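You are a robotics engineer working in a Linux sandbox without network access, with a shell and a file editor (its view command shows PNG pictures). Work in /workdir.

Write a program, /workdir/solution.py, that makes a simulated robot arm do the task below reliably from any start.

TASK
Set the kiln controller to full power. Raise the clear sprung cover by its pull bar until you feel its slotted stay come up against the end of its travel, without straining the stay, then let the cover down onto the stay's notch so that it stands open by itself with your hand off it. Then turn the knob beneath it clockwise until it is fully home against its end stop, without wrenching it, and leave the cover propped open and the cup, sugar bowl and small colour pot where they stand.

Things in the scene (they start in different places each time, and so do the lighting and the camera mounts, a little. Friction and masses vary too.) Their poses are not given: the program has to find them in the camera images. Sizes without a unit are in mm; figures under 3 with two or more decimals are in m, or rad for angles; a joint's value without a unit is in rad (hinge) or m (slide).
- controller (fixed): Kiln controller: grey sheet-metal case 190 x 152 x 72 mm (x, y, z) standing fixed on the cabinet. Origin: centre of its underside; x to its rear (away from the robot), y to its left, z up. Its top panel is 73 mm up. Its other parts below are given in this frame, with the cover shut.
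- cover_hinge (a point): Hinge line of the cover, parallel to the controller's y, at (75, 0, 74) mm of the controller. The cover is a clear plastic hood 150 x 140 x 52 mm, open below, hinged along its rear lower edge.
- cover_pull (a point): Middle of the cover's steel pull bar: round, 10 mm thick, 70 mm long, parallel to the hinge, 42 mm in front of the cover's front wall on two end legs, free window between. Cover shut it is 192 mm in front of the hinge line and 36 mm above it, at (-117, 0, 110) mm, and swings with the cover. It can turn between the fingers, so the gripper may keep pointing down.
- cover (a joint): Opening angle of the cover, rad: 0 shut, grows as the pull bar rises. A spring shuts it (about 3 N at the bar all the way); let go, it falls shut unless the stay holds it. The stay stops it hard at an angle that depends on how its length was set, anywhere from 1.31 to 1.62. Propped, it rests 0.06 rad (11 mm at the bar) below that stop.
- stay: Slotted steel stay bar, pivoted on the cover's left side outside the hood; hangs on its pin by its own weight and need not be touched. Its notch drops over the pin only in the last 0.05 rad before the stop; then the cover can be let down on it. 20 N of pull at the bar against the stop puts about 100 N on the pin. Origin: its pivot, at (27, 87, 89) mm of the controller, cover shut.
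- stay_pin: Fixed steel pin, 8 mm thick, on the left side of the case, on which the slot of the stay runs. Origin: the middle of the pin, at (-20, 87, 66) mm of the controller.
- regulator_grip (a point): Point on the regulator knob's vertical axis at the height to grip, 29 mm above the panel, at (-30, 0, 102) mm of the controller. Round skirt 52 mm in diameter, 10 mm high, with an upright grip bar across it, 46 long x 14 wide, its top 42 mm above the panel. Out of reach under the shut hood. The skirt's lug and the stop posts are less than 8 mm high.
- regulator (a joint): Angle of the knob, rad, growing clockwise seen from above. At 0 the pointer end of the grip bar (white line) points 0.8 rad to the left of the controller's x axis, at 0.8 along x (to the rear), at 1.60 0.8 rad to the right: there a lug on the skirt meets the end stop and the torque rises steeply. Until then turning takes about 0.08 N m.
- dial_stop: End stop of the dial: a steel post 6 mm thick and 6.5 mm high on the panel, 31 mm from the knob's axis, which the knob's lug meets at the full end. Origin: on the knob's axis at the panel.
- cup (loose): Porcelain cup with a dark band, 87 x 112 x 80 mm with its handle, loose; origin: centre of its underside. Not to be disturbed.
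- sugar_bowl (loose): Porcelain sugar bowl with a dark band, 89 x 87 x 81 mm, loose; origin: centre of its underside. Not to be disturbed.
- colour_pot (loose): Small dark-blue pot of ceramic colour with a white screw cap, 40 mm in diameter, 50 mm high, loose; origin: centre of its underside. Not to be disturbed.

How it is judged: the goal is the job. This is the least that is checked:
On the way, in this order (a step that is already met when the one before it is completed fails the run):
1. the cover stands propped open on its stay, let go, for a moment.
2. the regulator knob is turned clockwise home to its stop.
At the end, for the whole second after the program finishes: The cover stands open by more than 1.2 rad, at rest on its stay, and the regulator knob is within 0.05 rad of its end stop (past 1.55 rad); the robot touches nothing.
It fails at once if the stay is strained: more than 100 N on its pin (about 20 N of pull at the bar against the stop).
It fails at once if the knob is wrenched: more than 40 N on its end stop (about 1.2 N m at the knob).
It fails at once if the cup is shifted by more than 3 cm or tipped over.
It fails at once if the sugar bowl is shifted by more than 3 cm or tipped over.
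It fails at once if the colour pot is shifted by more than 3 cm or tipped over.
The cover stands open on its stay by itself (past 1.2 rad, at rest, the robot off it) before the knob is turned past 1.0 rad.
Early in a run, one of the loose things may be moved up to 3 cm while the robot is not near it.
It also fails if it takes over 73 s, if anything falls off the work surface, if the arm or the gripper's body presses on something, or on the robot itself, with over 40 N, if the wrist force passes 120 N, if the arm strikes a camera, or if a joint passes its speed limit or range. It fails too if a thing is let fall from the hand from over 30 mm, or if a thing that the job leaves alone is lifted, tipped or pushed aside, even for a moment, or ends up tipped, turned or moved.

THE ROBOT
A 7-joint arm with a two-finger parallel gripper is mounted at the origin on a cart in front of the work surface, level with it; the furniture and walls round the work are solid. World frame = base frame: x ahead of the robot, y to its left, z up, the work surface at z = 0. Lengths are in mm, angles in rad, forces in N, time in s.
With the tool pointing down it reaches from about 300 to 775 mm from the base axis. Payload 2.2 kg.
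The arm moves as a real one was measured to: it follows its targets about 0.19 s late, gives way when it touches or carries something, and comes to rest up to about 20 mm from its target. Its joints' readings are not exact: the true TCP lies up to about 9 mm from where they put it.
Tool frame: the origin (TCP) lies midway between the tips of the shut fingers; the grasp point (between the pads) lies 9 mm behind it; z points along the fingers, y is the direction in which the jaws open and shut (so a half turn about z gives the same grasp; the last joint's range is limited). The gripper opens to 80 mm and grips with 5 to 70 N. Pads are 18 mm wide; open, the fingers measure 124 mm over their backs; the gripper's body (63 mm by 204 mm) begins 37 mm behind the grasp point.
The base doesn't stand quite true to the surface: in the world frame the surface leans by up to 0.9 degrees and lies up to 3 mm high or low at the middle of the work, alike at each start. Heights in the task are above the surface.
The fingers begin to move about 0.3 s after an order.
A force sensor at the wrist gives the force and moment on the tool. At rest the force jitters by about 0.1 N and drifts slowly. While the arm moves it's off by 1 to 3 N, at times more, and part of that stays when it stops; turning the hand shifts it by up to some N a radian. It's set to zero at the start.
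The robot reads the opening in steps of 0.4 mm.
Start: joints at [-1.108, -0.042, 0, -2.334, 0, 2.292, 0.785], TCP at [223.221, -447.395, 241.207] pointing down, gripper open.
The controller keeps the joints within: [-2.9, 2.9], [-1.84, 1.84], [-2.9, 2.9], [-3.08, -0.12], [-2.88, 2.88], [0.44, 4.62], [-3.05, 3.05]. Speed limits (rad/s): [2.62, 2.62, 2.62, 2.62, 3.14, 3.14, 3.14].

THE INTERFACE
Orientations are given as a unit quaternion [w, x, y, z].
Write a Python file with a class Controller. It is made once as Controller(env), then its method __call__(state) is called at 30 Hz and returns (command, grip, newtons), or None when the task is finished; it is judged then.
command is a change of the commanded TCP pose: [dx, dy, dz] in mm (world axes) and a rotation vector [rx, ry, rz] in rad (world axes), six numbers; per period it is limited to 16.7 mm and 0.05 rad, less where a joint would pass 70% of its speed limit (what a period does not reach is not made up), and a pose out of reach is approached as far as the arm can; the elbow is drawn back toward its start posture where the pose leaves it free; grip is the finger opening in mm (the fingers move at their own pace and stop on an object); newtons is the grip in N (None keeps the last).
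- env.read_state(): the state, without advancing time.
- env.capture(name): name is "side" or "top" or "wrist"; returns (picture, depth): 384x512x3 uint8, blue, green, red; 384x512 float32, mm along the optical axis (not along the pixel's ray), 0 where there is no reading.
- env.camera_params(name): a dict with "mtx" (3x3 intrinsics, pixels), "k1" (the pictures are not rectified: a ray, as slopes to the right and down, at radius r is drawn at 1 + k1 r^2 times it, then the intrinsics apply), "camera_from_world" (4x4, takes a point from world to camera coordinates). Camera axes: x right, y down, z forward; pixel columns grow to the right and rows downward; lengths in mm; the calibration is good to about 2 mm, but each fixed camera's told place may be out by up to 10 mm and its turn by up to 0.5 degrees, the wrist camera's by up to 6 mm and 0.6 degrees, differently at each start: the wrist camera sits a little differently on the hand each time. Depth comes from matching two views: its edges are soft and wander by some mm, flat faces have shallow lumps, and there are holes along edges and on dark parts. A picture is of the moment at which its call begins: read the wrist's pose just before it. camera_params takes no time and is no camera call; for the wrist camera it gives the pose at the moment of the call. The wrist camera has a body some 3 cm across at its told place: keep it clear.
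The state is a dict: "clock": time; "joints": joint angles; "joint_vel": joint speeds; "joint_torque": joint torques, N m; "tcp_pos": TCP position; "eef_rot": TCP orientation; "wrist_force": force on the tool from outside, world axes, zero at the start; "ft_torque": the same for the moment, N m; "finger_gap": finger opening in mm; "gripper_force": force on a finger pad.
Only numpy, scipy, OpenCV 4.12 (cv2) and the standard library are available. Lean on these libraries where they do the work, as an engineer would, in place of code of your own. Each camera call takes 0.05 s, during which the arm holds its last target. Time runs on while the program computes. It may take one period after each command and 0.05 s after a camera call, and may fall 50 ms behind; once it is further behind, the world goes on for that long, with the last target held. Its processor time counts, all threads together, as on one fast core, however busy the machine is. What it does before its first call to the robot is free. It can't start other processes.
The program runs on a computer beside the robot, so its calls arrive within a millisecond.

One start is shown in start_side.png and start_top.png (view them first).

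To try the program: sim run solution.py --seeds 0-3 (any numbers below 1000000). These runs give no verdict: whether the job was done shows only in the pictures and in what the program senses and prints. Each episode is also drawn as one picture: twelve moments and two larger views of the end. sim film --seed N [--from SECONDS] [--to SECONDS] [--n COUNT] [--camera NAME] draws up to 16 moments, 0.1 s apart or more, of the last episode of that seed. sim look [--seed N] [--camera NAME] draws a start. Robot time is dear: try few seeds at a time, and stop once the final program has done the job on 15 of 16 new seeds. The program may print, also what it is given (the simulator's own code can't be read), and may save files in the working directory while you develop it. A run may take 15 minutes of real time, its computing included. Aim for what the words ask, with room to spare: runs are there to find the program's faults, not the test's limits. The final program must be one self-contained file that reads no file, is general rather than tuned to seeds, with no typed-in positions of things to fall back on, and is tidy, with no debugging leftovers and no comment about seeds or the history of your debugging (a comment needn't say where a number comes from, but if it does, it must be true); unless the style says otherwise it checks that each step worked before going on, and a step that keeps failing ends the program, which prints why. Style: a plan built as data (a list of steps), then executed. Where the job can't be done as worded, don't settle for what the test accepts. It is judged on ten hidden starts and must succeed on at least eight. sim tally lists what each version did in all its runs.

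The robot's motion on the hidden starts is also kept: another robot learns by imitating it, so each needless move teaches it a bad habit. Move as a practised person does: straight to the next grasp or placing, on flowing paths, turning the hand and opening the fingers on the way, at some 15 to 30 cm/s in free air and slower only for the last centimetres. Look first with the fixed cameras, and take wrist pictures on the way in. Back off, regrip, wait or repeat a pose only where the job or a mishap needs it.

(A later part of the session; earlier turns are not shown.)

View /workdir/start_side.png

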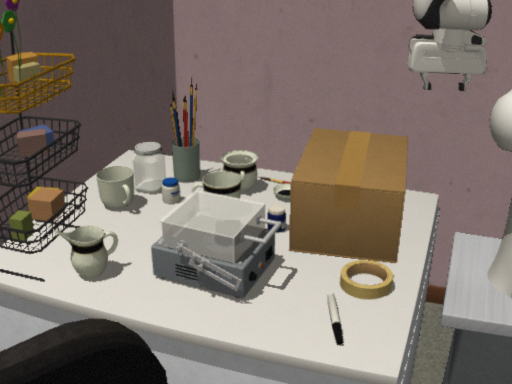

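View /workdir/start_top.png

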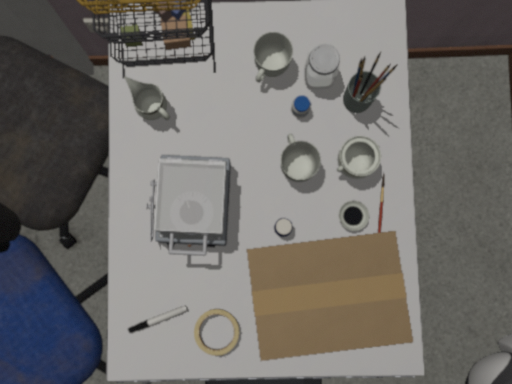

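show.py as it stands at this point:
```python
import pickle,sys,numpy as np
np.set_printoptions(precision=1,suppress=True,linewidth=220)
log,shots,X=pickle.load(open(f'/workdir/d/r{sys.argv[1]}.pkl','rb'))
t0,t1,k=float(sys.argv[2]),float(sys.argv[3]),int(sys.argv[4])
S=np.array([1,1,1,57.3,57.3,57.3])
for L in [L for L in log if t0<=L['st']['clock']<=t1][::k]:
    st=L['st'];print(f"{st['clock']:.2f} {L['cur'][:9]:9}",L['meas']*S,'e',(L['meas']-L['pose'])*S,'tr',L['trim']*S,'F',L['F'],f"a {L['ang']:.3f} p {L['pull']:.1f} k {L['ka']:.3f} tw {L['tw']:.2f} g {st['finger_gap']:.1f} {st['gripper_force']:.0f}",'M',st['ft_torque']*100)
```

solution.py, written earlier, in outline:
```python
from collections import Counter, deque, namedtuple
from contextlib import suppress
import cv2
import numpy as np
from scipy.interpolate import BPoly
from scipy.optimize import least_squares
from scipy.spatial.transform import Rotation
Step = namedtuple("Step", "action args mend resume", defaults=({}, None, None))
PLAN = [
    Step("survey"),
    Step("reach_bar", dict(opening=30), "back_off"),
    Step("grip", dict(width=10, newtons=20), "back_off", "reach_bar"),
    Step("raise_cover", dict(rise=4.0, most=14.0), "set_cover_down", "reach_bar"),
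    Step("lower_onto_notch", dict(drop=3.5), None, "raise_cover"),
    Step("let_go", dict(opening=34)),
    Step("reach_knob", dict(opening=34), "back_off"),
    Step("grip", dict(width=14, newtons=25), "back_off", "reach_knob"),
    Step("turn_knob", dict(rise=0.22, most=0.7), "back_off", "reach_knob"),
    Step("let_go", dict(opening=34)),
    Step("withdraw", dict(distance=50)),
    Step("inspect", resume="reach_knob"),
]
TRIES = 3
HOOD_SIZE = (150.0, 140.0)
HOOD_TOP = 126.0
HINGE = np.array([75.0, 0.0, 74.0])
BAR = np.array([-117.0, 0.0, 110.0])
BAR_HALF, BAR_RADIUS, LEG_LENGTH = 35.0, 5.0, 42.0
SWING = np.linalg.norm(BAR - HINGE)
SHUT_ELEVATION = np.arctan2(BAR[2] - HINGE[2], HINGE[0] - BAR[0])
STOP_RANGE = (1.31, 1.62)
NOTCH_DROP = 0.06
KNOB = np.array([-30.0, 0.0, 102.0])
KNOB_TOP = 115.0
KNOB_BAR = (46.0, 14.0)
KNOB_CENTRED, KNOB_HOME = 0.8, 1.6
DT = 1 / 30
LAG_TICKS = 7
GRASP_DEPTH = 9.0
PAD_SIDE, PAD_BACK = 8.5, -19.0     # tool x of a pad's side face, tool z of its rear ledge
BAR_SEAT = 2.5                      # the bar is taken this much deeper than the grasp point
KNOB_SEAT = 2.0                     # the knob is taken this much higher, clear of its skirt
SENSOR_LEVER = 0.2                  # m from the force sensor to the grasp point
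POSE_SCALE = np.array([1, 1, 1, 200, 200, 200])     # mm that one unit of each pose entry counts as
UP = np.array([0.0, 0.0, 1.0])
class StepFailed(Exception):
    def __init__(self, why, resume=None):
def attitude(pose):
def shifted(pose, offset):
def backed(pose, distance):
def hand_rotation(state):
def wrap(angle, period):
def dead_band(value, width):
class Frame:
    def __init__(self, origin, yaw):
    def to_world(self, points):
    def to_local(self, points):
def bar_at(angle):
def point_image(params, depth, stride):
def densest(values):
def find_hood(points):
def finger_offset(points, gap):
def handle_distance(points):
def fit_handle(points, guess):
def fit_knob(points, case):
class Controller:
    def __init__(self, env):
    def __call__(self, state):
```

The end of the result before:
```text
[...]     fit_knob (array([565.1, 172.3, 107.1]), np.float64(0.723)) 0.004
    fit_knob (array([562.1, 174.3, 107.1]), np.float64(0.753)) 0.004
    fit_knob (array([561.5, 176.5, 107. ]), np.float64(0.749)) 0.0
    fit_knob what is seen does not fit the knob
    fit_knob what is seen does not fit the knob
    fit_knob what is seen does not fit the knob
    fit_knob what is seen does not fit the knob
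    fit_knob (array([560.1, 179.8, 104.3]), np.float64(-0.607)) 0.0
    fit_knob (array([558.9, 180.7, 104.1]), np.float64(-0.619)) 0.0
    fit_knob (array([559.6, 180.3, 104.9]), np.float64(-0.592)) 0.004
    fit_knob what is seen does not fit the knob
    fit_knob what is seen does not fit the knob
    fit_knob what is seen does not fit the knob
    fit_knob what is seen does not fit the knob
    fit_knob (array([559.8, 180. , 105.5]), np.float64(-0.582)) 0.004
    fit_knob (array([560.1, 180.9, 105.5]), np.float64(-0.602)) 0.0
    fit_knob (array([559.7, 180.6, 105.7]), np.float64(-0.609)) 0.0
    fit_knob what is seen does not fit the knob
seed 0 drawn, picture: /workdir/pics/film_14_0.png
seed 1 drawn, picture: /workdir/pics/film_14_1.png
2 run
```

```bash
cd /workdir; python3 show.py 44.23 4.3 10.8 3 | cut -c1-230; python3 show.py 44.23 13.4 17.4 2; python3 - <<'E'
import pickle,numpy as np,cv2
from solution import *
rows=[]
for tag in ('44.23','42.27'):
    log,shots,X=pickle.load(open(f'd/r{tag}.pkl','rb'))
    S=[s for s in shots if s[5] in('reach_knob','inspect')][2:5]
    rows.append(np.hstack([s[3] for s in S]))
    hs=[]
    for n,st,p,im,dep,_ in S:
        h=cv2.applyColorMap(np.clip(np.nan_to_num(point_image(p,dep,1)[...,2]-60)/80*255,0,255).astype('u1'),cv2.COLORMAP_TURBO);h[dep==0]=0;hs.append(h)
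    rows.append(np.hstack(hs))
cv2.imwrite('d/a.png',np.vstack(rows))
E
```

View /workdir/d/a.png

```text
4.30 reach_bar [479.7 151.9 133.9  85.3   0.2   0.3] e [-0.5 -1.5 15.1 -0.2  0.2  0.3] tr [ 7.9  1.3 -0.1  1.1 -0.  -0.8] F [-3.  -6.8 -0. ] a 0.102 p 0.7 k -0.768 tw 0.06 g 30.2 0 M [-24.3  12.7   7.5]
4.40 reach_bar [480.3 152.3 127.9  85.6   0.2   0.3] e [ 0.1 -1.1 14.2  0.1  0.2  0.3] tr [ 7.9  1.6 -0.3  1.1 -0.1 -0.9] F [-3.9 -6.3 -0.2] a 0.074 p 1.0 k -0.773 tw 0.07 g 30.2 0 M [-23.5  14.2   7.8]
4.50 reach_bar [480.6 152.7 122.   85.9   0.2   0.2] e [ 0.4 -0.7  8.8  0.4  0.2  0.2] tr [ 7.8  1.8 -0.6  1.  -0.1 -0.9] F [-3.3 -6.7 -0.4] a 0.045 p 1.0 k -0.777 tw 0.07 g 30.2 0 M [-24.1  14.7   7.7]
4.60 reach_bar [480.6 153.  116.5  86.    0.2   0.2] e [ 0.4 -0.4  3.4  0.5  0.2  0.2] tr [ 7.6  2.  -1.   0.8 -0.2 -1. ] F [-3.1 -6.3 -0.4] a 0.017 p 0.9 k -0.780 tw 0.07 g 30.2 0 M [-23.7  15.6   7.3]
4.70 grip      [480.8 153.2 113.1  86.1   0.1   0.3] e [ 0.5 -0.1 -0.   0.6  0.1  0.3] tr [ 7.5  2.  -1.2  0.7 -0.2 -1. ] F [-0.3 -0.4  0.4] a 0.000 p -0.4 k -0.781 tw -0.00 g 30.2 0 M [-22.   15.9   7.1]
4.80 grip      [481.1 153.4 111.9  86.1   0.1   0.2] e [ 0.9  0.  -1.2  0.6  0.1  0.2] tr [ 7.3  2.  -0.9  0.5 -0.2 -1.1] F [-0.2 -0.2  0.1] a -0.005 p -0.0 k -0.781 tw 0.00 g 30.2 0 M [-23.   14.9   7.3]
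4.90 grip      [481.5 153.5 111.9  86.1  -0.    0.1] e [ 1.3  0.1 -1.2  0.6 -0.   0.1] tr [ 6.9  2.  -0.6  0.3 -0.2 -1.2] F [-0.1 -0.2  0.4] a -0.005 p -0.4 k -0.782 tw 0.00 g 30.2 0 M [-23.3  15.    7.5]
5.00 grip      [481.9 153.5 112.   86.2  -0.1   0. ] e [ 1.7  0.1 -1.2  0.7 -0.1  0. ] tr [ 6.9  2.  -0.6  0.3 -0.2 -1.2] F [-0.2 -0.2  0.3] a -0.004 p -0.3 k -0.783 tw 0.01 g 26.8 0 M [-22.9  15.3   7.6]
5.10 grip      [482.  153.4 111.9  86.2  -0.2  -0. ] e [ 1.8 -0.  -1.3  0.7 -0.2 -0. ] tr [ 6.9  2.  -0.6  0.3 -0.2 -1.2] F [-0.4 -0.2  0.3] a -0.005 p -0.2 k -0.783 tw -0.00 g 17.7 0 M [-22.3  15.8   6.9]
5.20 raise_cov [480.9 153.6 111.2  86.3  -0.3   0.1] e [ 0.6  0.2 -2.4  0.8 -0.3  0.1] tr [ 6.8  1.1 -0.6  0.3 -0.2 -1.2] F [ 1.2 -6.1  1.5] a -0.009 p -1.8 k -0.785 tw 0.01 g 9.4 20 M [-160.9  -38.     8.9]
5.30 raise_cov [481.  153.5 111.1  86.3  -0.4   0. ] e [-0.1  0.1 -6.4  0.8 -0.4  0. ] tr [ 6.8  1.  -0.6  0.3 -0.2 -1.2] F [-4.1 -1.   5.1] a -0.009 p -4.3 k -0.785 tw -0.07 g 9.4 20 M [-38.2 105.8  -0.7]
5.40 raise_cov [481.  153.4 111.3  86.3  -0.4   0. ] e [ -1.9   0.3 -14.    0.8  -0.4   0. ] tr [ 6.8  1.  -0.6  0.3 -0.2 -1.2] F [-5.2 -0.5  3.9] a -0.009 p -3.0 k -0.785 tw -0.07 g 9.4 20 M [-30.8 122.7  -0.7]
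5.50 raise_cov [481.3 153.5 111.8  86.4  -0.5  -0.1] e [ -4.9   0.6 -25.    0.9  -0.5  -0.1] tr [ 6.8  0.9 -0.6  0.3 -0.2 -1.2] F [-7.9 -1.6  1.7] a -0.006 p -0.3 k -0.786 tw -0.06 g 9.4 20 M [-44.8 177.3  -0.6]
5.60 raise_cov [481.5 153.4 112.9  86.2  -0.4  -0.1] e [-10.2   1.  -38.9   0.7  -0.4  -0.1] tr [ 6.8  0.8 -0.6  0.3 -0.2 -1.2] F [-5.8 -0.1 -1.6] a -0.000 p 2.6 k -0.783 tw -0.05 g 9.4 20 M [-19.2 132.    1.6]
5.70 raise_cov [482.4 153.3 117.2  85.9  -0.5   0. ] e [-16.4   1.4 -49.9   0.4  -0.5   0. ] tr [ 6.8  0.8 -0.6  0.3 -0.2 -1.2] F [-6.8 -0.5 -2.1] a 0.023 p 3.4 k -0.778 tw -0.01 g 9.4 20 M [-17.9 162.5   5.2]
5.80 raise_cov [484.9 152.9 127.3  85.6  -0.7   0.4] e [-22.4   1.7 -54.6   0.1  -0.7   0.4] tr [ 6.8  0.8 -0.6  0.3 -0.2 -1.2] F [-8.5 -0.8 -1.1] a 0.076 p 3.3 k -0.773 tw -0.00 g 9.4 20 M [-25.4 205.9   5. ]
5.90 raise_cov [489.5 152.2 142.5  85.5  -1.    0.6] e [-27.4   1.7 -53.3  -0.   -1.    0.6] tr [ 6.8  0.1 -0.6  0.3 -0.2 -1.2] F [-9.7 -2.5  0.8] a 0.158 p 2.5 k -0.770 tw 0.02 g 9.4 20 M [-30.6 220.8   6.8]
6.00 raise_cov [496.8 151.2 160.6  85.4  -1.1   0.5] e [-31.    1.6 -48.2  -0.1  -1.1   0.5] tr [ 6.8  0.1 -0.6  0.3 -0.2 -1.2] F [-7.8  0.1  1.3] a 0.259 p 2.2 k -0.770 tw 0.01 g 9.4 20 M [-26.7 208.4   5.8]
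6.10 raise_cov [506.4 149.9 179.1  85.4  -1.    0.2] e [-33.3   1.2 -41.7  -0.1  -1.    0.2] tr [ 6.8  0.1 -0.6  0.3 -0.2 -1.2] F [-7.9  0.1  2.1] a 0.367 p 2.3 k -0.769 tw 0.02 g 9.4 20 M [-25.  194.5   6.1]
6.20 raise_cov [517.6 148.5 196.1  85.3  -1.   -0.2] e [-35.1   0.8 -35.7  -0.2  -1.   -0.2] tr [ 6.8 -0.  -0.6  0.3 -0.2 -1.2] F [-7.9 -0.9  2.3] a 0.471 p 3.0 k -0.768 tw 0.02 g 9.4 20 M [-28.4 183.3   6.5]
6.30 raise_cov [529.8 146.8 211.4  85.3  -0.9  -0.6] e [-36.8   0.3 -30.2  -0.2  -0.9  -0.6] tr [ 6.7 -0.2 -0.6  0.3 -0.2 -1.2] F [-5.5 -1.4 -0.5] a 0.572 p 4.0 k -0.767 tw 0.03 g 9.4 20 M [-15.6 112.3   7.7]
6.40 raise_cov [543.1 145.2 225.1  85.3  -0.8  -1.1] e [-38.1  -0.2 -25.   -0.2  -0.8  -1.1] tr [ 6.7 -0.2 -0.6  0.3 -0.2 -1.2] F [-3.4  0.  -2.4] a 0.670 p 4.1 k -0.767 tw 0.02 g 9.4 20 M [-14.1  90.    8.5]
6.50 raise_cov [556.3 143.6 236.4  85.2  -0.7  -1.3] e [-40.2  -0.7 -21.   -0.3  -0.7  -1.3] tr [ 6.7 -0.2 -0.6  0.3 -0.2 -1.2] F [-5.7 -0.8 -0.3] a 0.759 p 4.7 k -0.766 tw 0.03 g 9.4 20 M [-22.7 114.7   8.4]
6.60 raise_cov [569.8 141.9 246.1  85.2  -0.8  -1.3] e [-41.2  -1.2 -16.7  -0.3  -0.8  -1.3] tr [ 6.7 -0.5 -0.6  0.3 -0.2 -1.2] F [-5.1 -1.5  0.2] a 0.843 p 4.1 k -0.766 tw 0.03 g 9.4 20 M [-32.  122.7   8.3]
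6.70 raise_cov [584.  140.2 254.5  85.2  -0.8  -1.3] e [-39.9  -1.9 -12.   -0.3  -0.8  -1.3] tr [ 6.7 -0.5 -0.6  0.3 -0.2 -1.2] F [-2.7 -1.2  1.6] a 0.927 p 1.6 k -0.766 tw 0.02 g 9.4 20 M [-36.  120.    8.1]
6.80 raise_cov [598.3 138.5 261.5  85.2  -0.8  -1.3] e [-36.7  -2.7  -7.5  -0.3  -0.8  -1.3] tr [ 6.7 -0.9 -0.6  0.3 -0.2 -1.2] F [-5.2 -1.8  1.9] a 1.008 p 4.0 k -0.765 tw 0.04 g 9.4 20 M [-44.1 130.    8.3]
6.90 raise_cov [611.9 136.8 266.8  85.2  -0.9  -1.4] e [-32.3  -3.6  -3.7  -0.3  -0.9  -1.4] tr [ 6.6 -1.3 -0.6  0.3 -0.2 -1.2] F [-5.1 -1.9  4.7] a 1.082 p 3.3 k -0.765 tw 0.04 g 9.4 20 M [-51.8 129.5   8.8]
7.00 raise_cov [624.2 135.4 270.7  85.1  -0.9  -1.4] e [-27.3  -4.5  -0.7  -0.4  -0.9  -1.4] tr [ 6.6 -1.7 -0.6  0.3 -0.2 -1.2] F [-4.9 -1.9  4.7] a 1.147 p 3.4 k -0.765 tw 0.04 g 9.4 20 M [-56.3 133.4   8.1]
7.10 raise_cov [634.8 134.1 273.3  85.1  -0.9  -1.4] e [-21.8  -5.4   1.4  -0.4  -0.9  -1.4] tr [ 6.6 -2.4 -0.6  0.3 -0.2 -1.2] F [-4.6 -1.7  6. ] a 1.202 p 3.3 k -0.764 tw 0.04 g 9.4 20 M [-59.  132.5   8.5]
7.20 raise_cov [643.6 133.1 274.8  85.1  -0.9  -1.5] e [-16.5  -6.1   2.7  -0.4  -0.9  -1.5] tr [ 6.5 -2.7 -0.6  0.3 -0.2 -1.2] F [-4.5 -2.   5.3] a 1.247 p 3.6 k -0.764 tw 0.02 g 9.4 20 M [-63.2 122.6   6.3]
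7.30 raise_cov [650.6 132.3 275.6  85.1  -0.9  -1.6] e [-13.   -6.7   3.3  -0.4  -0.9  -1.6] tr [ 6.5 -3.1 -0.6  0.3 -0.2 -1.2] F [-3.6 -2.5  2.8] a 1.282 p 3.1 k -0.764 tw 0.03 g 9.4 20 M [-63.3 103.7   7.7]
7.40 raise_cov [655.8 131.7 275.9  85.1  -0.9  -1.6] e [-11.3  -7.    3.5  -0.4  -0.9  -1.6] tr [ 6.5 -3.7 -0.6  0.3 -0.2 -1.2] F [-4.1 -2.1  5.6] a 1.309 p 3.5 k -0.764 tw 0.02 g 9.4 20 M [-63.8 117.2   6.5]
7.50 raise_cov [659.9 131.1 276.1  85.1  -0.9  -1.6] e [-10.7  -7.2   3.6  -0.4  -0.9  -1.6] tr [ 6.4 -4.1 -0.6  0.3 -0.2 -1.2] F [-4.  -1.8  5.6] a 1.330 p 3.5 k -0.763 tw 0.01 g 9.4 20 M [-61.2 114.2   6. ]
7.60 raise_cov [663.6 130.7 276.2  85.1  -0.8  -1.6] e [-10.4  -7.4   3.7  -0.4  -0.8  -1.6] tr [ 6.4 -4.3 -0.6  0.3 -0.2 -1.2] F [-3.6 -1.7  4.3] a 1.348 p 3.3 k -0.764 tw 0.02 g 9.4 20 M [-57.8 110.3   6.8]
7.70 raise_cov [667.2 130.2 276.2  85.1  -0.8  -1.6] e [-10.4  -7.6   3.9  -0.4  -0.8  -1.6] tr [ 6.4 -4.6 -0.6  0.3 -0.2 -1.2] F [-3.8 -1.5  4.1] a 1.366 p 3.6 k -0.764 tw 0.02 g 9.4 20 M [-56.4 110.8   7.1]
7.80 raise_cov [670.7 129.9 276.2  85.1  -0.8  -1.6] e [-10.3  -7.7   4.   -0.4  -0.8  -1.6] tr [ 6.4 -4.7 -0.6  0.3 -0.2 -1.2] F [-3.2 -1.3  2.7] a 1.384 p 3.1 k -0.764 tw 0.02 g 9.4 20 M [-54.8  99.5   7.3]
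7.90 raise_cov [674.3 129.4 276.1  85.1  -0.8  -1.6] e [-10.2  -7.9   4.   -0.4  -0.8  -1.6] tr [ 6.4 -4.8 -0.6  0.3 -0.2 -1.2] F [-3.5 -1.3  5.1] a 1.402 p 3.5 k -0.764 tw 0.02 g 9.4 20 M [-58.5 104.    7.3]
8.00 raise_cov [677.9 129.  275.9  85.1  -0.8  -1.6] e [-10.1  -8.    4.2  -0.4  -0.8  -1.6] tr [ 6.3 -5.1 -0.6  0.3 -0.2 -1.2] F [-4.  -1.9  4.6] a 1.421 p 4.0 k -0.763 tw 0.03 g 9.4 20 M [-55.5 104.5   7.4]
8.10 raise_cov [681.5 128.6 275.7  85.1  -0.8  -1.6] e [-10.   -8.2   4.2  -0.4  -0.8  -1.6] tr [ 6.3 -5.3 -0.6  0.3 -0.2 -1.2] F [-3.3 -1.5  4.8] a 1.439 p 3.4 k -0.763 tw 0.02 g 9.4 20 M [-54.6 104.    7.6]
8.20 raise_cov [685.1 128.1 275.4  85.1  -0.8  -1.6] e [-9.8 -8.4  4.3 -0.4 -0.8 -1.6] tr [ 6.3 -5.7 -0.6  0.3 -0.2 -1.2] F [-3.8 -1.6  4.9] a 1.457 p 4.0 k -0.763 tw 0.03 g 9.4 20 M [-55.7  97.5   7.7]
8.30 raise_cov [688.8 127.7 275.   85.1  -0.8  -1.6] e [-9.6 -8.5  4.4 -0.4 -0.8 -1.6] tr [ 6.3 -6.  -0.6  0.3 -0.2 -1.2] F [-3.  -1.9  4.5] a 1.476 p 3.2 k -0.763 tw 0.02 g 9.4 20 M [-52.9  98.1   7.4]
8.40 raise_cov [692.4 127.2 274.6  85.1  -0.8  -1.6] e [-9.5 -8.7  4.5 -0.4 -0.8 -1.6] tr [ 6.2 -6.6 -0.6  0.3 -0.2 -1.2] F [-3.4 -1.7  4.8] a 1.494 p 3.8 k -0.763 tw 0.02 g 9.4 20 M [-51.8  99.1   7.4]
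8.50 raise_cov [695.9 126.8 274.   85.1  -0.8  -1.6] e [-9.4 -8.8  4.5 -0.4 -0.8 -1.6] tr [ 6.2 -6.9 -0.6  0.3 -0.2 -1.2] F [-2.9 -1.3  4.4] a 1.512 p 3.3 k -0.763 tw 0.02 g 9.4 20 M [-49.9  92.3   7.7]
8.60 raise_cov [699.4 126.4 273.5  85.1  -0.8  -1.6] e [-9.4 -9.   4.6 -0.4 -0.8 -1.6] tr [ 6.2 -7.1 -0.6  0.3 -0.2 -1.2] F [-2.9 -2.   3.8] a 1.530 p 3.2 k -0.764 tw 0.03 g 9.4 20 M [-49.3  93.6   8.1]
8.70 raise_cov [702.8 126.  272.9  85.1  -0.8  -1.6] e [-9.3 -9.1  4.7 -0.4 -0.8 -1.6] tr [ 6.2 -7.5 -0.6  0.3 -0.2 -1.2] F [-3.2 -1.9  4.5] a 1.548 p 3.8 k -0.764 tw 0.02 g 9.4 20 M [-48.7  96.3   7.3]
8.80 raise_cov [706.1 125.6 272.3  85.1  -0.8  -1.5] e [-9.4 -9.2  4.8 -0.4 -0.8 -1.5] tr [ 6.2 -7.6 -0.6  0.3 -0.2 -1.2] F [-4.2 -1.2  5. ] a 1.565 p 5.0 k -0.764 tw 0.02 g 9.4 20 M [-45.8 129.3   7.5]
8.90 raise_cov [707.7 125.5 272.   85.1  -0.8  -1.2] e [-11.3  -9.1   5.4  -0.4  -0.8  -1.2] tr [ 6.1 -7.8 -0.6  0.3 -0.2 -1.2] F [-6.8 -1.8  5.1] a 1.573 p 7.5 k -0.764 tw 0.03 g 9.4 20 M [-49.3 171.5   7.3]
9.00 lower_ont [708.7 125.4 271.8  85.1  -0.9  -0.8] e [  4.3 -10.3   2.1  -0.4  -0.9  -0.8] tr [ 6.1 -8.5 -0.6  0.3 -0.2 -1.2] F [-8.5 -2.   6. ] a 1.578 p 9.3 k -0.764 tw 0.03 g 9.4 20 M [-50.7 203.2   6.8]
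9.10 lower_ont [709.  125.4 271.7  85.1  -0.9  -0.6] e [  7.7 -10.6   1.5  -0.4  -0.9  -0.6] tr [ 6.  -9.4 -0.6  0.3 -0.2 -1.2] F [-8.8 -2.5  6.4] a 1.580 p 9.6 k -0.764 tw 0.04 g 9.4 20 M [-68.  206.3   7.6]
9.20 lower_ont [708.8 125.3 271.8  85.1  -0.9  -0.6] e [ 10.4 -10.8   1.1  -0.4  -0.9  -0.6] tr [  5.9 -10.2  -0.6   0.3  -0.2  -1.2] F [-7.7 -2.1  6.2] a 1.579 p 8.6 k -0.764 tw 0.04 g 9.4 20 M [-53.9 188.1   7.9]
9.30 lower_ont [707.7 125.4 271.9  85.1  -0.9  -0.5] e [ 12.3 -11.1   0.9  -0.4  -0.9  -0.5] tr [  5.9 -10.3  -0.6   0.3  -0.2  -1.2] F [-5.6 -0.9  5.4] a 1.573 p 6.5 k -0.764 tw 0.03 g 9.4 20 M [-31.6 142.4   8. ]
9.40 lower_ont [706.2 125.5 272.2  85.1  -0.8  -0.4] e [ 13.7 -11.1   0.9  -0.4  -0.8  -0.4] tr [  5.9 -10.3  -0.6   0.3  -0.2  -1.2] F [-3.9 -0.4  4.8] a 1.565 p 4.6 k -0.764 tw 0.03 g 9.4 20 M [-25.   96.3   8.8]
9.50 lower_ont [704.5 125.7 272.5  85.1  -0.8  -0.3] e [ 15.  -11.2   0.9  -0.4  -0.8  -0.3] tr [  5.9 -10.3  -0.6   0.3  -0.2  -1.2] F [-2.1 -0.4  3.9] a 1.557 p 2.7 k -0.764 tw 0.02 g 9.4 20 M [-26.3  61.6   8.1]
9.60 lower_ont [703.1 125.9 272.8  85.2  -0.8  -0.3] e [ 16.6 -11.2   0.9  -0.3  -0.8  -0.3] tr [  5.9 -10.3  -0.6   0.3  -0.2  -1.2] F [-1.4 -0.8  4.8] a 1.549 p 2.1 k -0.765 tw 0.02 g 9.4 20 M [-27.2  54.4   8.4]
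9.70 lower_ont [701.3 126.1 273.   85.2  -0.8  -0.4] e [ 17.8 -11.3   0.9  -0.3  -0.8  -0.4] tr [  5.9 -10.3  -0.6   0.3  -0.2  -1.2] F [-1.5 -0.6  4.1] a 1.540 p 2.0 k -0.766 tw 0.00 g 9.4 20 M [-28.2  48.1   7. ]
9.80 lower_ont [699.  126.4 273.4  85.3  -0.8  -0.4] e [ 18.5 -11.2   1.1  -0.2  -0.8  -0.4] tr [  5.9 -10.3  -0.6   0.3  -0.2  -1.2] F [-1.4 -0.4  4.4] a 1.528 p 2.0 k -0.767 tw 0.00 g 9.4 20 M [-28.4  41.7   6.9]
9.90 lower_ont [696.5 126.6 273.7  85.3  -0.8  -0.5] e [ 19.  -11.2   1.3  -0.2  -0.8  -0.5] tr [  5.9 -10.3  -0.6   0.3  -0.2  -1.2] F [-1.8 -0.2  4.2] a 1.516 p 2.3 k -0.768 tw -0.01 g 9.4 20 M [-28.   36.4   5.6]
10.00 lower_ont [694.  127.  274.   85.4  -0.8  -0.6] e [ 19.4 -11.1   1.5  -0.1  -0.8  -0.6] tr [  5.9 -10.3  -0.6   0.3  -0.2  -1.2] F [-1.4 -0.1  3.7] a 1.503 p 1.8 k -0.769 tw -0.02 g 9.4 20 M [-28.1  28.9   4.7]
10.10 lower_ont [692.  127.1 274.2  85.5  -0.7  -0.7] e [ 20.4 -11.1   1.8  -0.   -0.7  -0.7] tr [  5.9 -10.3  -0.6   0.3  -0.2  -1.2] F [ 1.2 -0.2  3.7] a 1.492 p -0.8 k -0.770 tw -0.05 g 9.4 20 M [-29.2 -18.6   2.8]
10.20 let_go    [691.  127.3 274.3  85.5  -0.6  -1.1] e [ 3.7 -2.3  0.5  0.  -0.1 -0.4] tr [ 1.3 -2.2 -0.1  0.1 -0.  -0.3] F [ 2.2 -0.1  3.2] a 1.487 p -1.9 k -0.771 tw -0.05 g 9.4 20 M [-27.8 -45.1   3. ]
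10.30 let_go    [690.6 127.3 274.4  85.5  -0.6  -1.2] e [-0.  -0.5  0.2  0.   0.1 -0.4] tr [ 0.3 -0.5 -0.   0.  -0.  -0.1] F [2.8 0.3 1.7] a 1.485 p -2.6 k -0.771 tw -0.04 g 9.4 20 M [ -7.2 -53.6   3.5]
10.40 let_go    [690.6 127.3 274.5  85.5  -0.6  -1.2] e [-0.7 -0.1  0.2  0.   0.1 -0.3] tr [ 0.1 -0.1 -0.   0.  -0.  -0. ] F [2.6 0.6 1.3] a 1.486 p -2.4 k -0.771 tw -0.04 g 9.4 20 M [ -6.1 -48.9   4.4]
10.50 let_go    [690.7 127.  274.3  85.5  -0.6  -1.2] e [-0.9 -0.2  0.1  0.   0.1 -0.3] tr [ 0. -0. -0.  0. -0. -0.] F [ 0.3 -0.1  0.9] a 1.486 p -0.2 k -0.771 tw 0.00 g 12.8 0 M [-20.2  13.4   7.2]
10.60 let_go    [690.7 126.6 273.5  85.4  -0.7  -1.1] e [-0.9 -0.6 -0.8 -0.   0.  -0.3] tr [ 0. -0. -0.  0. -0. -0.] F [ 0.2 -0.3  0.7] a 1.487 p -0.1 k -0.770 tw -0.00 g 21.9 0 M [-21.6  18.6   6.5]
10.75 reach_kno [690.7 126.1 272.4  85.4  -0.7  -1. ] e [-0.7 -1.1 -5.8  0.  -0.  -0.2] tr [ 0.2  0.3  0.4  0.  -0.   0.1] F [-0.2 -0.3  0.8] a 1.487 p 0.2 k -0.769 tw -0.00 g 33.2 0 M [-21.4  18.1   6.8]
13.42 reach_kno [558.5 143.6 127.4  14.2  16.6   0.1] e [-8.5 -2.3 16.9  0.1 -0.2  0.1] tr [ 7.4  2.5  0.9 -0.7  0.9 -0.2] F [-0.7  5.1  0. ] a 0.233 p 0.4 k 0.473 tw -0.32 g 33.9 0 M [-13.7  58.6   4.3]
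13.48 reach_kno [561.  144.3 123.4  14.2  16.7   0.1] e [-6.6 -1.7 14.5  0.  -0.2  0.1] tr [ 8.   2.7  0.3 -0.7  1.  -0.2] F [-1.7  4.8 -0.1] a 0.210 p 0.9 k 0.474 tw -0.32 g 33.9 0 M [-14.8  59.    3.9]
13.55 reach_kno [563.2 144.8 119.1  14.2  16.7   0.1] e [-4.3 -1.2 10.2  0.  -0.1  0.1] tr [ 8.4  2.8 -0.3 -0.7  1.  -0.3] F [-1.   4.8 -0.3] a 0.183 p 0.8 k 0.474 tw -0.32 g 33.9 0 M [-15.1  57.7   3.1]
13.62 reach_kno [565.2 145.3 114.8  14.1  16.7   0. ] e [-2.3 -0.8  6.  -0.  -0.1  0. ] tr [ 8.7  3.  -0.8 -0.7  1.  -0.3] F [-1.2  4.5 -1.4] a 0.155 p 1.8 k 0.474 tw -0.31 g 33.9 0 M [-16.1  59.2   2.8]
13.68 grip      [566.8 145.6 111.2  14.1  16.7  -0. ] e [-0.8 -0.4  2.3 -0.  -0.1 -0. ] tr [ 8.9  3.  -1.2 -0.7  1.  -0.3] F [0. 0. 0.] a 0.128 p 0.0 k 0.475 tw 0.00 g 33.9 0 M [-15.4  58.9   3.2]
13.75 grip      [568.1 145.9 108.6  14.1  16.7  -0. ] e [ 0.5 -0.1 -0.3 -0.  -0.1 -0. ] tr [ 8.8  3.  -1.3 -0.7  1.1 -0.3] F [-0.2  0.2  0. ] a 0.109 p 0.0 k 0.475 tw -0.02 g 33.9 0 M [-14.9  57.8   2.8]
13.82 grip      [569.1 146.3 107.   14.1  16.7  -0. ] e [ 1.5  0.3 -1.9 -0.  -0.1 -0. ] tr [ 8.6  3.  -1.  -0.7  1.1 -0.2] F [-0.7 -0.4 -0. ] a 0.097 p 0.2 k 0.475 tw 0.02 g 33.9 0 M [-14.9  58.7   3.7]
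13.88 grip      [569.8 146.5 106.2  14.1  16.8  -0.1] e [ 2.2  0.5 -2.7 -0.  -0.1 -0.1] tr [ 8.2  2.9 -0.5 -0.7  1.1 -0.2] F [-0.8  0.1  0.1] a 0.092 p 0.1 k 0.474 tw -0.01 g 33.9 0 M [-13.5  59.4   3.9]
13.95 grip      [570.2 146.6 106.2  14.2  16.8  -0.1] e [ 2.6  0.6 -2.7  0.  -0.1 -0.1] tr [ 7.7  2.8  0.1 -0.7  1.1 -0.2] F [-1.1  0.1  0.4] a 0.093 p -0.0 k 0.474 tw -0.01 g 33.9 0 M [-13.6  59.    4.1]
14.02 grip      [570.4 146.7 106.4  14.2  16.8  -0.1] e [ 2.9  0.7 -2.5  0.  -0.  -0.1] tr [ 7.7  2.8  0.1 -0.7  1.1 -0.2] F [-0.8  0.1  0.5] a 0.095 p -0.2 k 0.474 tw -0.01 g 32.8 0 M [-13.8  59.6   3.8]
14.08 grip      [570.6 146.8 106.5  14.2  16.9  -0.1] e [ 3.1  0.7 -2.3  0.   0.  -0.1] tr [ 7.7  2.8  0.1 -0.7  1.1 -0.2] F [-0.7  0.2  0.6] a 0.097 p -0.3 k 0.474 tw -0.02 g 27.9 0 M [-14.4  59.4   3.8]
14.15 grip      [570.6 146.8 106.5  14.2  16.9  -0.1] e [ 3.1  0.8 -2.3  0.   0.  -0.1] tr [ 7.7  2.8  0.1 -0.7  1.1 -0.2] F [-0.7  0.4  0.3] a 0.097 p -0.1 k 0.474 tw -0.03 g 21.5 0 M [-13.8  59.3   3.6]
14.22 grip      [570.6 146.9 106.6  14.2  16.9  -0.1] e [ 3.1  0.9 -2.3  0.   0.  -0.1] tr [ 7.7  2.8  0.1 -0.7  1.1 -0.2] F [ 0.3 -7.8  2. ] a 0.097 p -2.2 k 0.474 tw -0.07 g 15.1 6 M [-218.3   19.3  -47.8]
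14.28 turn_knob [570.9 146.1 106.6  14.1  16.9  -0.2] e [ 3.4  0.1 -2.2  0.6  0.  -0.2] tr [ 7.7  2.8  0.1 -0.7  1.1 -0.2] F [-3.  -1.6  3.3] a 0.099 p -2.4 k 0.474 tw 0.00 g 13.9 25 M [-41.1  94.9  -1.5]
14.35 turn_knob [570.9 146.1 106.6  14.1  16.9  -0.2] e [ 3.4  0.1 -2.2  1.9  0.  -0.2] tr [ 7.7  2.8  0.1 -0.7  1.1 -0.2] F [-3.2 -1.4  3.2] a 0.099 p -2.2 k 0.475 tw -0.00 g 13.9 25 M [-39.6  96.3  -0.6]
14.42 turn_knob [570.9 146.  106.6  14.   16.9  -0.1] e [ 3.4 -0.  -2.2  3.8  0.  -0.1] tr [ 7.7  2.8  0.1 -0.7  1.1 -0.2] F [-3.1 -1.   2.8] a 0.099 p -1.9 k 0.477 tw 0.09 g 13.9 25 M [-30.9 100.9  11.2]
14.48 turn_knob [571.  146.  106.7  13.4  16.9  -0.1] e [ 3.4 -0.1 -2.2  6.1  0.1 -0.1] tr [ 7.7  2.8  0.1 -0.7  1.1 -0.2] F [-3.3 -0.1  1.9] a 0.099 p -0.9 k 0.487 tw 0.09 g 13.9 25 M [-16.3 107.8  16.3]
14.55 turn_knob [571.  145.9 106.7  12.2  16.9  -0.1] e [ 3.4 -0.1 -2.2  8.6  0.1 -0.1] tr [ 7.7  2.8  0.1 -0.7  1.1 -0.2] F [-3.1  0.1  0. ] a 0.100 p 0.9 k 0.508 tw 0.10 g 13.9 25 M [-13.8 116.6  17.8]
14.62 turn_knob [571.  145.9 106.8  10.3  17.   -0.1] e [ 3.5 -0.1 -2.1 10.5  0.1 -0.1] tr [ 7.7  2.8  0.1 -0.7  1.1 -0.2] F [-4.  -0.3  0.6] a 0.100 p 0.5 k 0.542 tw 0.11 g 13.9 25 M [-14.5 133.3  16.3]
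14.68 turn_knob [571.  145.8 106.7   7.7  17.   -0.1] e [ 3.4 -0.2 -2.2 11.7  0.2 -0.1] tr [ 7.7  2.8  0.1 -0.7  1.1 -0.2] F [-4.5  0.   1. ] a 0.100 p 0.3 k 0.587 tw 0.08 g 13.9 25 M [-17.4 146.7  14.4]
14.75 turn_knob [570.9 145.8 106.7   4.5  17.2  -0.1] e [ 3.4 -0.2 -2.2 12.3  0.4 -0.1] tr [ 7.7  2.8  0.1 -0.7  1.1 -0.2] F [-4.3 -0.9  1.4] a 0.099 p -0.2 k 0.643 tw 0.08 g 13.9 25 M [-26. 152.   8.]
14.82 turn_knob [570.7 145.7 106.6   1.   17.4  -0.2] e [ 3.2 -0.4 -2.2 12.6  0.6 -0.2] tr [ 7.7  2.8  0.1 -0.7  1.1 -0.2] F [-1.2  0.2  0.3] a 0.098 p 0.0 k 0.704 tw 0.03 g 13.9 25 M [-15.8  98.7   7.3]
14.88 turn_knob [570.6 145.6 106.6  -2.7  17.7  -0.1] e [ 3.  -0.5 -2.3 12.8  0.8 -0.1] tr [ 7.7  2.8  0.1 -0.7  1.1 -0.2] F [ 1.  -0.6 -1.2] a 0.098 p 0.9 k 0.768 tw 0.09 g 13.9 25 M [-6.9 63.1  9. ]
14.95 turn_knob [570.5 145.4 106.5  -6.4  17.8  -0.1] e [ 2.9 -0.6 -2.3 12.9  1.  -0.1] tr [ 7.7  2.8  0.1 -0.7  1.1 -0.2] F [ 1.4 -0.1 -0.8] a 0.097 p 0.4 k 0.833 tw 0.04 g 13.9 25 M [-9.1 55.   7.1]
15.02 turn_knob [570.4 145.3 106.4 -10.1  17.9  -0.1] e [ 2.8 -0.7 -2.4 13.   1.  -0.1] tr [ 7.7  2.8  0.1 -0.7  1.1 -0.2] F [ 1.6 -0.5 -1.9] a 0.096 p 1.3 k 0.898 tw 0.06 g 13.9 25 M [-3.2 58.3  7.5]
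15.08 turn_knob [570.3 145.1 106.4 -13.9  17.8  -0.1] e [ 2.8 -0.9 -2.5 13.   0.9 -0.1] tr [ 7.7  2.8  0.1 -0.7  1.1 -0.2] F [ 1.6  1.1 -0.9] a 0.095 p 0.4 k 0.964 tw -0.05 g 13.9 25 M [-1.2 57.8  7.3]
15.15 turn_knob [570.2 145.  106.3 -17.7  17.7  -0.1] e [ 2.7 -1.  -2.6 12.8  0.9 -0.1] tr [ 7.7  2.8  0.1 -0.7  1.1 -0.2] F [ 1.5  0.8 -1.2] a 0.094 p 0.8 k 1.031 tw -0.05 g 13.9 25 M [ 0.3 55.8  6.1]
15.22 turn_knob [570.1 144.8 106.2 -21.5  17.6  -0.1] e [ 2.6 -1.2 -2.6 12.3  0.8 -0.1] tr [ 7.7  2.8  0.1 -0.7  1.1 -0.2] F [ 2.7  0.2 -1.5] a 0.093 p 0.7 k 1.097 tw -0.06 g 13.9 25 M [ 3.7 52.1  4.8]
15.28 turn_knob [570.  144.7 106.2 -25.3  17.6  -0.1] e [ 2.5 -1.3 -2.7 11.5  0.7 -0.1] tr [ 7.7  2.8  0.1 -0.7  1.1 -0.2] F [ 2.8  0.2 -1.2] a 0.093 p 0.4 k 1.162 tw -0.08 g 13.9 25 M [ 2.6 50.8  3.8]
15.35 turn_knob [569.9 144.6 106.1 -28.8  17.5  -0.2] e [ 2.3 -1.4 -2.8 10.6  0.7 -0.2] tr [ 7.7  2.8  0.1 -0.7  1.1 -0.2] F [ 2.8 -0.7 -1.7] a 0.092 p 0.9 k 1.225 tw -0.06 g 13.9 25 M [ 1.7 51.9  2.1]
15.42 turn_knob [569.8 144.5 106.1 -32.2  17.5  -0.2] e [ 2.3 -1.6 -2.8  9.6  0.6 -0.2] tr [ 7.7  2.8  0.1 -0.7  1.1 -0.2] F [ 2.2 -0.7  0.3] a 0.091 p -0.9 k 1.282 tw -0.07 g 13.9 25 M [ 1.3 52.8  0.3]
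15.48 turn_knob [569.7 144.3 106.  -35.2  17.4  -0.2] e [ 2.1 -1.7 -2.9  8.5  0.6 -0.2] tr [ 7.7  2.8  0.1 -0.7  1.1 -0.2] F [ 1.8 -0.4  0.2] a 0.090 p -0.7 k 1.335 tw -0.08 g 13.9 25 M [ 1.3 54.7 -0.3]
15.55 turn_knob [569.6 144.2 106.  -37.9  17.4  -0.2] e [ 2.1 -1.8 -2.8  7.4  0.5 -0.2] tr [ 7.7  2.8  0.1 -0.7  1.1 -0.2] F [ 2.1 -1.1 -0.7] a 0.090 p 0.1 k 1.383 tw -0.08 g 13.9 25 M [ 1.8 55.8 -2.8]
15.62 turn_knob [569.5 144.1 106.  -40.3  17.4  -0.3] e [ 2.  -1.9 -2.9  6.3  0.5 -0.3] tr [ 7.7  2.8  0.1 -0.7  1.1 -0.2] F [ 3.5 -0.5  0.5] a 0.089 p -1.4 k 1.425 tw -0.17 g 13.9 25 M [ 3.2 55.5 -2.7]
15.68 turn_knob [569.4 144.  105.9 -42.4  17.3  -0.3] e [ 1.9 -2.  -3.   5.2  0.5 -0.3] tr [ 7.7  2.8  0.1 -0.7  1.1 -0.2] F [ 2.7 -0.4 -0.2] a 0.089 p -0.5 k 1.461 tw -0.16 g 13.9 25 M [ 3.2 58.  -3.8]
15.75 turn_knob [569.4 143.9 106.  -44.2  17.3  -0.3] e [ 1.9 -2.1 -2.9  4.2  0.5 -0.3] tr [ 7.7  2.8  0.1 -0.7  1.1 -0.2] F [ 2.5 -0.6  0.2] a 0.089 p -0.9 k 1.492 tw -0.16 g 13.9 25 M [ 2.8 61.3 -5.2]
15.82 turn_knob [569.4 143.9 105.9 -45.6  17.3  -0.3] e [ 1.8 -2.2 -2.9  3.6  0.4 -0.3] tr [ 7.7  2.8  0.1 -0.7  1.1 -0.2] F [ 1.7 -0.1  0. ] a 0.089 p -0.5 k 1.517 tw -0.15 g 13.9 25 M [12.4 66.2 -4.7]
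15.88 turn_knob [569.3 143.8 105.9 -46.7  17.3  -0.3] e [ 1.8 -2.2 -2.9  3.2  0.5 -0.3] tr [ 7.7  2.8  0.1 -0.7  1.1 -0.2] F [ 2.   0.7 -0.2] a 0.089 p -0.3 k 1.537 tw -0.18 g 13.9 25 M [24.3 67.  -3.4]
15.95 turn_knob [569.3 143.7 105.9 -47.7  17.4  -0.3] e [ 1.7 -2.3 -2.9  3.   0.5 -0.3] tr [ 7.7  2.8  0.1 -0.7  1.1 -0.2] F [ 1.9  1.1 -0.5] a 0.089 p -0.0 k 1.553 tw -0.17 g 13.9 25 M [34.6 67.2 -1.2]
16.02 turn_knob [569.2 143.7 106.  -48.5  17.4  -0.3] e [ 1.7 -2.3 -2.9  2.9  0.5 -0.3] tr [ 7.7  2.8  0.1 -0.7  1.1 -0.2] F [ 1.7  0.8 -0.6] a 0.089 p 0.1 k 1.568 tw -0.14 g 13.9 25 M [42.1 65.6 -0.2]
16.08 turn_knob [569.2 143.6 106.  -49.3  17.5  -0.3] e [ 1.7 -2.4 -2.9  2.9  0.6 -0.3] tr [ 7.7  2.8  0.1 -0.7  1.1 -0.2] F [ 2.4  1.  -0.8] a 0.089 p 0.2 k 1.583 tw -0.18 g 13.9 25 M [45.9 66.   0.2]
16.15 turn_knob [569.2 143.7 105.9 -50.1  17.5  -0.3] e [ 1.6 -2.4 -2.9  2.9  0.7 -0.3] tr [ 7.7  2.8  0.1 -0.7  1.1 -0.2] F [ 2.4  0.8 -1.2] a 0.089 p 0.5 k 1.596 tw -0.18 g 13.9 25 M [41.  62.1 -0.2]
16.22 turn_knob [569.1 143.7 105.9 -50.9  17.6  -0.4] e [ 1.5 -2.4 -2.9  2.9  0.7 -0.4] tr [ 7.7  2.8  0.1 -0.7  1.1 -0.2] F [ 2.4  0.3 -0.9] a 0.088 p 0.3 k 1.609 tw -0.03 g 13.9 25 M [36.4 58.4 12.2]
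16.28 let_go    [569.1 143.6 105.9 -51.4  17.7  -0.5] e [ 0.9 -1.5 -1.8  1.6  0.5 -0.3] tr [ 4.6  1.7  0.  -0.4  0.7 -0.1] F [ 2.2  0.2 -1. ] a 0.088 p 0.3 k 1.619 tw 0.11 g 13.9 25 M [31.1 56.2 25.6]
16.35 let_go    [569.1 143.6 106.  -51.9  17.8  -0.5] e [ 0.3 -0.5 -0.6  0.1  0.3 -0.2] tr [ 1.7  0.6  0.  -0.2  0.2 -0. ] F [ 2.8 -0.5 -1.4] a 0.089 p 0.6 k 1.627 tw 0.21 g 13.9 25 M [22.6 40.8 36.2]
16.42 let_go    [569.  143.5 105.8 -52.   18.   -0.7] e [ 0.1 -0.3 -0.4 -0.3  0.3 -0.3] tr [ 0.6  0.2  0.  -0.1  0.1 -0. ] F [ 1.1 -0.6  3.6] a 0.087 p -3.7 k 1.628 tw 0.16 g 13.9 25 M [-4.  55.3 22.4]
16.48 let_go    [569.1 143.5 105.7 -51.5  18.1  -0.8] e [ 0.1 -0.2 -0.3 -0.   0.4 -0.4] tr [ 0.2  0.1  0.  -0.   0.  -0. ] F [1.3 1.4 4.8] a 0.087 p -4.9 k 1.620 tw -0.07 g 13.9 25 M [24.4 52.8  8.1]
16.55 let_go    [569.1 143.4 105.7 -51.1  18.1  -1. ] e [ 0.  -0.1 -0.2  0.3  0.5 -0.5] tr [ 0.1  0.   0.  -0.   0.  -0. ] F [2.  1.7 4.5] a 0.086 p -4.8 k 1.613 tw -0.12 g 13.9 25 M [28.9 30.7  7.4]
16.62 let_go    [569.1 143.3 105.6 -50.8  18.1  -1.1] e [ 0.  -0.2 -0.4  0.6  0.4 -0.6] tr [ 0.  0.  0. -0.  0. -0.] F [3.  2.  0.5] a 0.085 p -1.2 k 1.608 tw -0.25 g 15.1 0 M [40.3 27.8  0.4]
16.68 let_go    [568.7 142.9 104.4 -50.6  18.1  -1.2] e [-0.3 -0.6 -1.5  0.8  0.4 -0.8] tr [ 0.  0.  0. -0.  0. -0.] F [2.6 2.3 0.2] a 0.073 p -0.8 k 1.605 tw -0.24 g 20.0 0 M [43.9 28.2  0.2]
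16.75 withdraw  [568.3 142.6 103.1 -50.5  18.   -1.3] e [-0.5 -1.2 -3.4  0.9  0.3 -0.9] tr [ 0.1  0.1  0.3 -0.1 -0.   0.1] F [2.8 2.3 0.1] a 0.061 p -0.8 k 1.603 tw -0.26 g 26.4 0 M [43.7 29.1 -0.8]
16.82 withdraw  [568.  142.3 102.2 -50.5  18.   -1.4] e [ 0.4 -2.3 -7.4  1.   0.3 -1. ] tr [ 0.3  0.3  1.  -0.3 -0.1  0.3] F [3.2 2.1 0. ] a 0.052 p -0.7 k 1.602 tw -0.27 g 31.7 0 M [43.1 29.  -0.7]
16.88 withdraw  [567.7 142.  101.4 -50.5  18.   -1.5] e [  2.3  -4.  -13.6   1.    0.3  -1.1] tr [ 0.5  0.6  1.8 -0.5 -0.2  0.5] F [3.5 1.7 0.3] a 0.044 p -1.1 k 1.602 tw -0.28 g 33.6 0 M [42.2 28.9 -0.9]
16.95 withdraw  [567.6 142.  101.1 -50.5  18.1  -1.5] e [  5.3  -6.1 -21.6   0.9   0.4  -1.1] tr [ 0.7  0.8  2.5 -0.6 -0.2  0.6] F [ 3.   1.2 -0.5] a 0.041 p -0.1 k 1.603 tw -0.25 g 33.9 0 M [40.5 32.8 -2.3]
17.02 withdraw  [567.9 142.7 102.3 -50.6  18.2  -1.4] e [  9.1  -7.8 -29.    0.8   0.5  -0.9] tr [ 0.8  1.   3.  -0.7 -0.3  0.7] F [ 2.7  1.4 -0.3] a 0.052 p -0.3 k 1.605 tw -0.24 g 33.9 0 M [41.  33.5 -1.8]
17.08 withdraw  [568.9 144.5 105.6 -50.7  18.4  -1. ] e [ 12.9  -7.9 -32.9   0.7   0.7  -0.5] tr [ 0.7  1.1  3.5 -0.7 -0.3  0.8] F [3.  1.2 0.4] a 0.085 p -1.1 k 1.607 tw -0.24 g 33.9 0 M [42.3 32.7 -1.5]
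17.15 withdraw  [569.7 147.  111.2 -50.8  18.5  -0.6] e [ 16.1  -7.1 -33.3   0.6   0.8  -0.1] tr [ 0.2  1.1  4.1 -0.8 -0.4  0.8] F [ 2.8  2.6 -0. ] a 0.136 p -0.8 k 1.609 tw -0.27 g 33.9 0 M [44.6 30.7 -0.2]
17.22 withdraw  [569.7 149.5 118.8 -51.   18.6  -0.3] e [ 18.   -5.8 -30.4   0.4   0.9   0.1] tr [-0.6  1.1  5.  -0.8 -0.5  0.8] F [ 3.3  1.6 -1. ] a 0.201 p -0.3 k 1.611 tw -0.26 g 33.9 0 M [43.7 30.6  0.2]
17.28 withdraw  [568.8 151.9 127.3 -51.1  18.6  -0.2] e [ 18.4  -4.3 -25.    0.3   0.9   0.3] tr [-2.   1.   6.  -0.9 -0.6  0.8] F [2.9 2.3 0. ] a 0.266 p -1.2 k 1.613 tw -0.26 g 33.9 0 M [43.  29.7  0.7]
17.35 withdraw  [567.  154.1 135.8 -51.2  18.5  -0.1] e [ 17.   -2.4 -17.7   0.2   0.8   0.4] tr [-3.8  0.9  6.9 -0.9 -0.7  0.7] F [ 3.1  1.9 -0.3] a 0.322 p -1.2 k 1.615 tw -0.26 g 33.9 0 M [41.8 29.1 -0.2]
```

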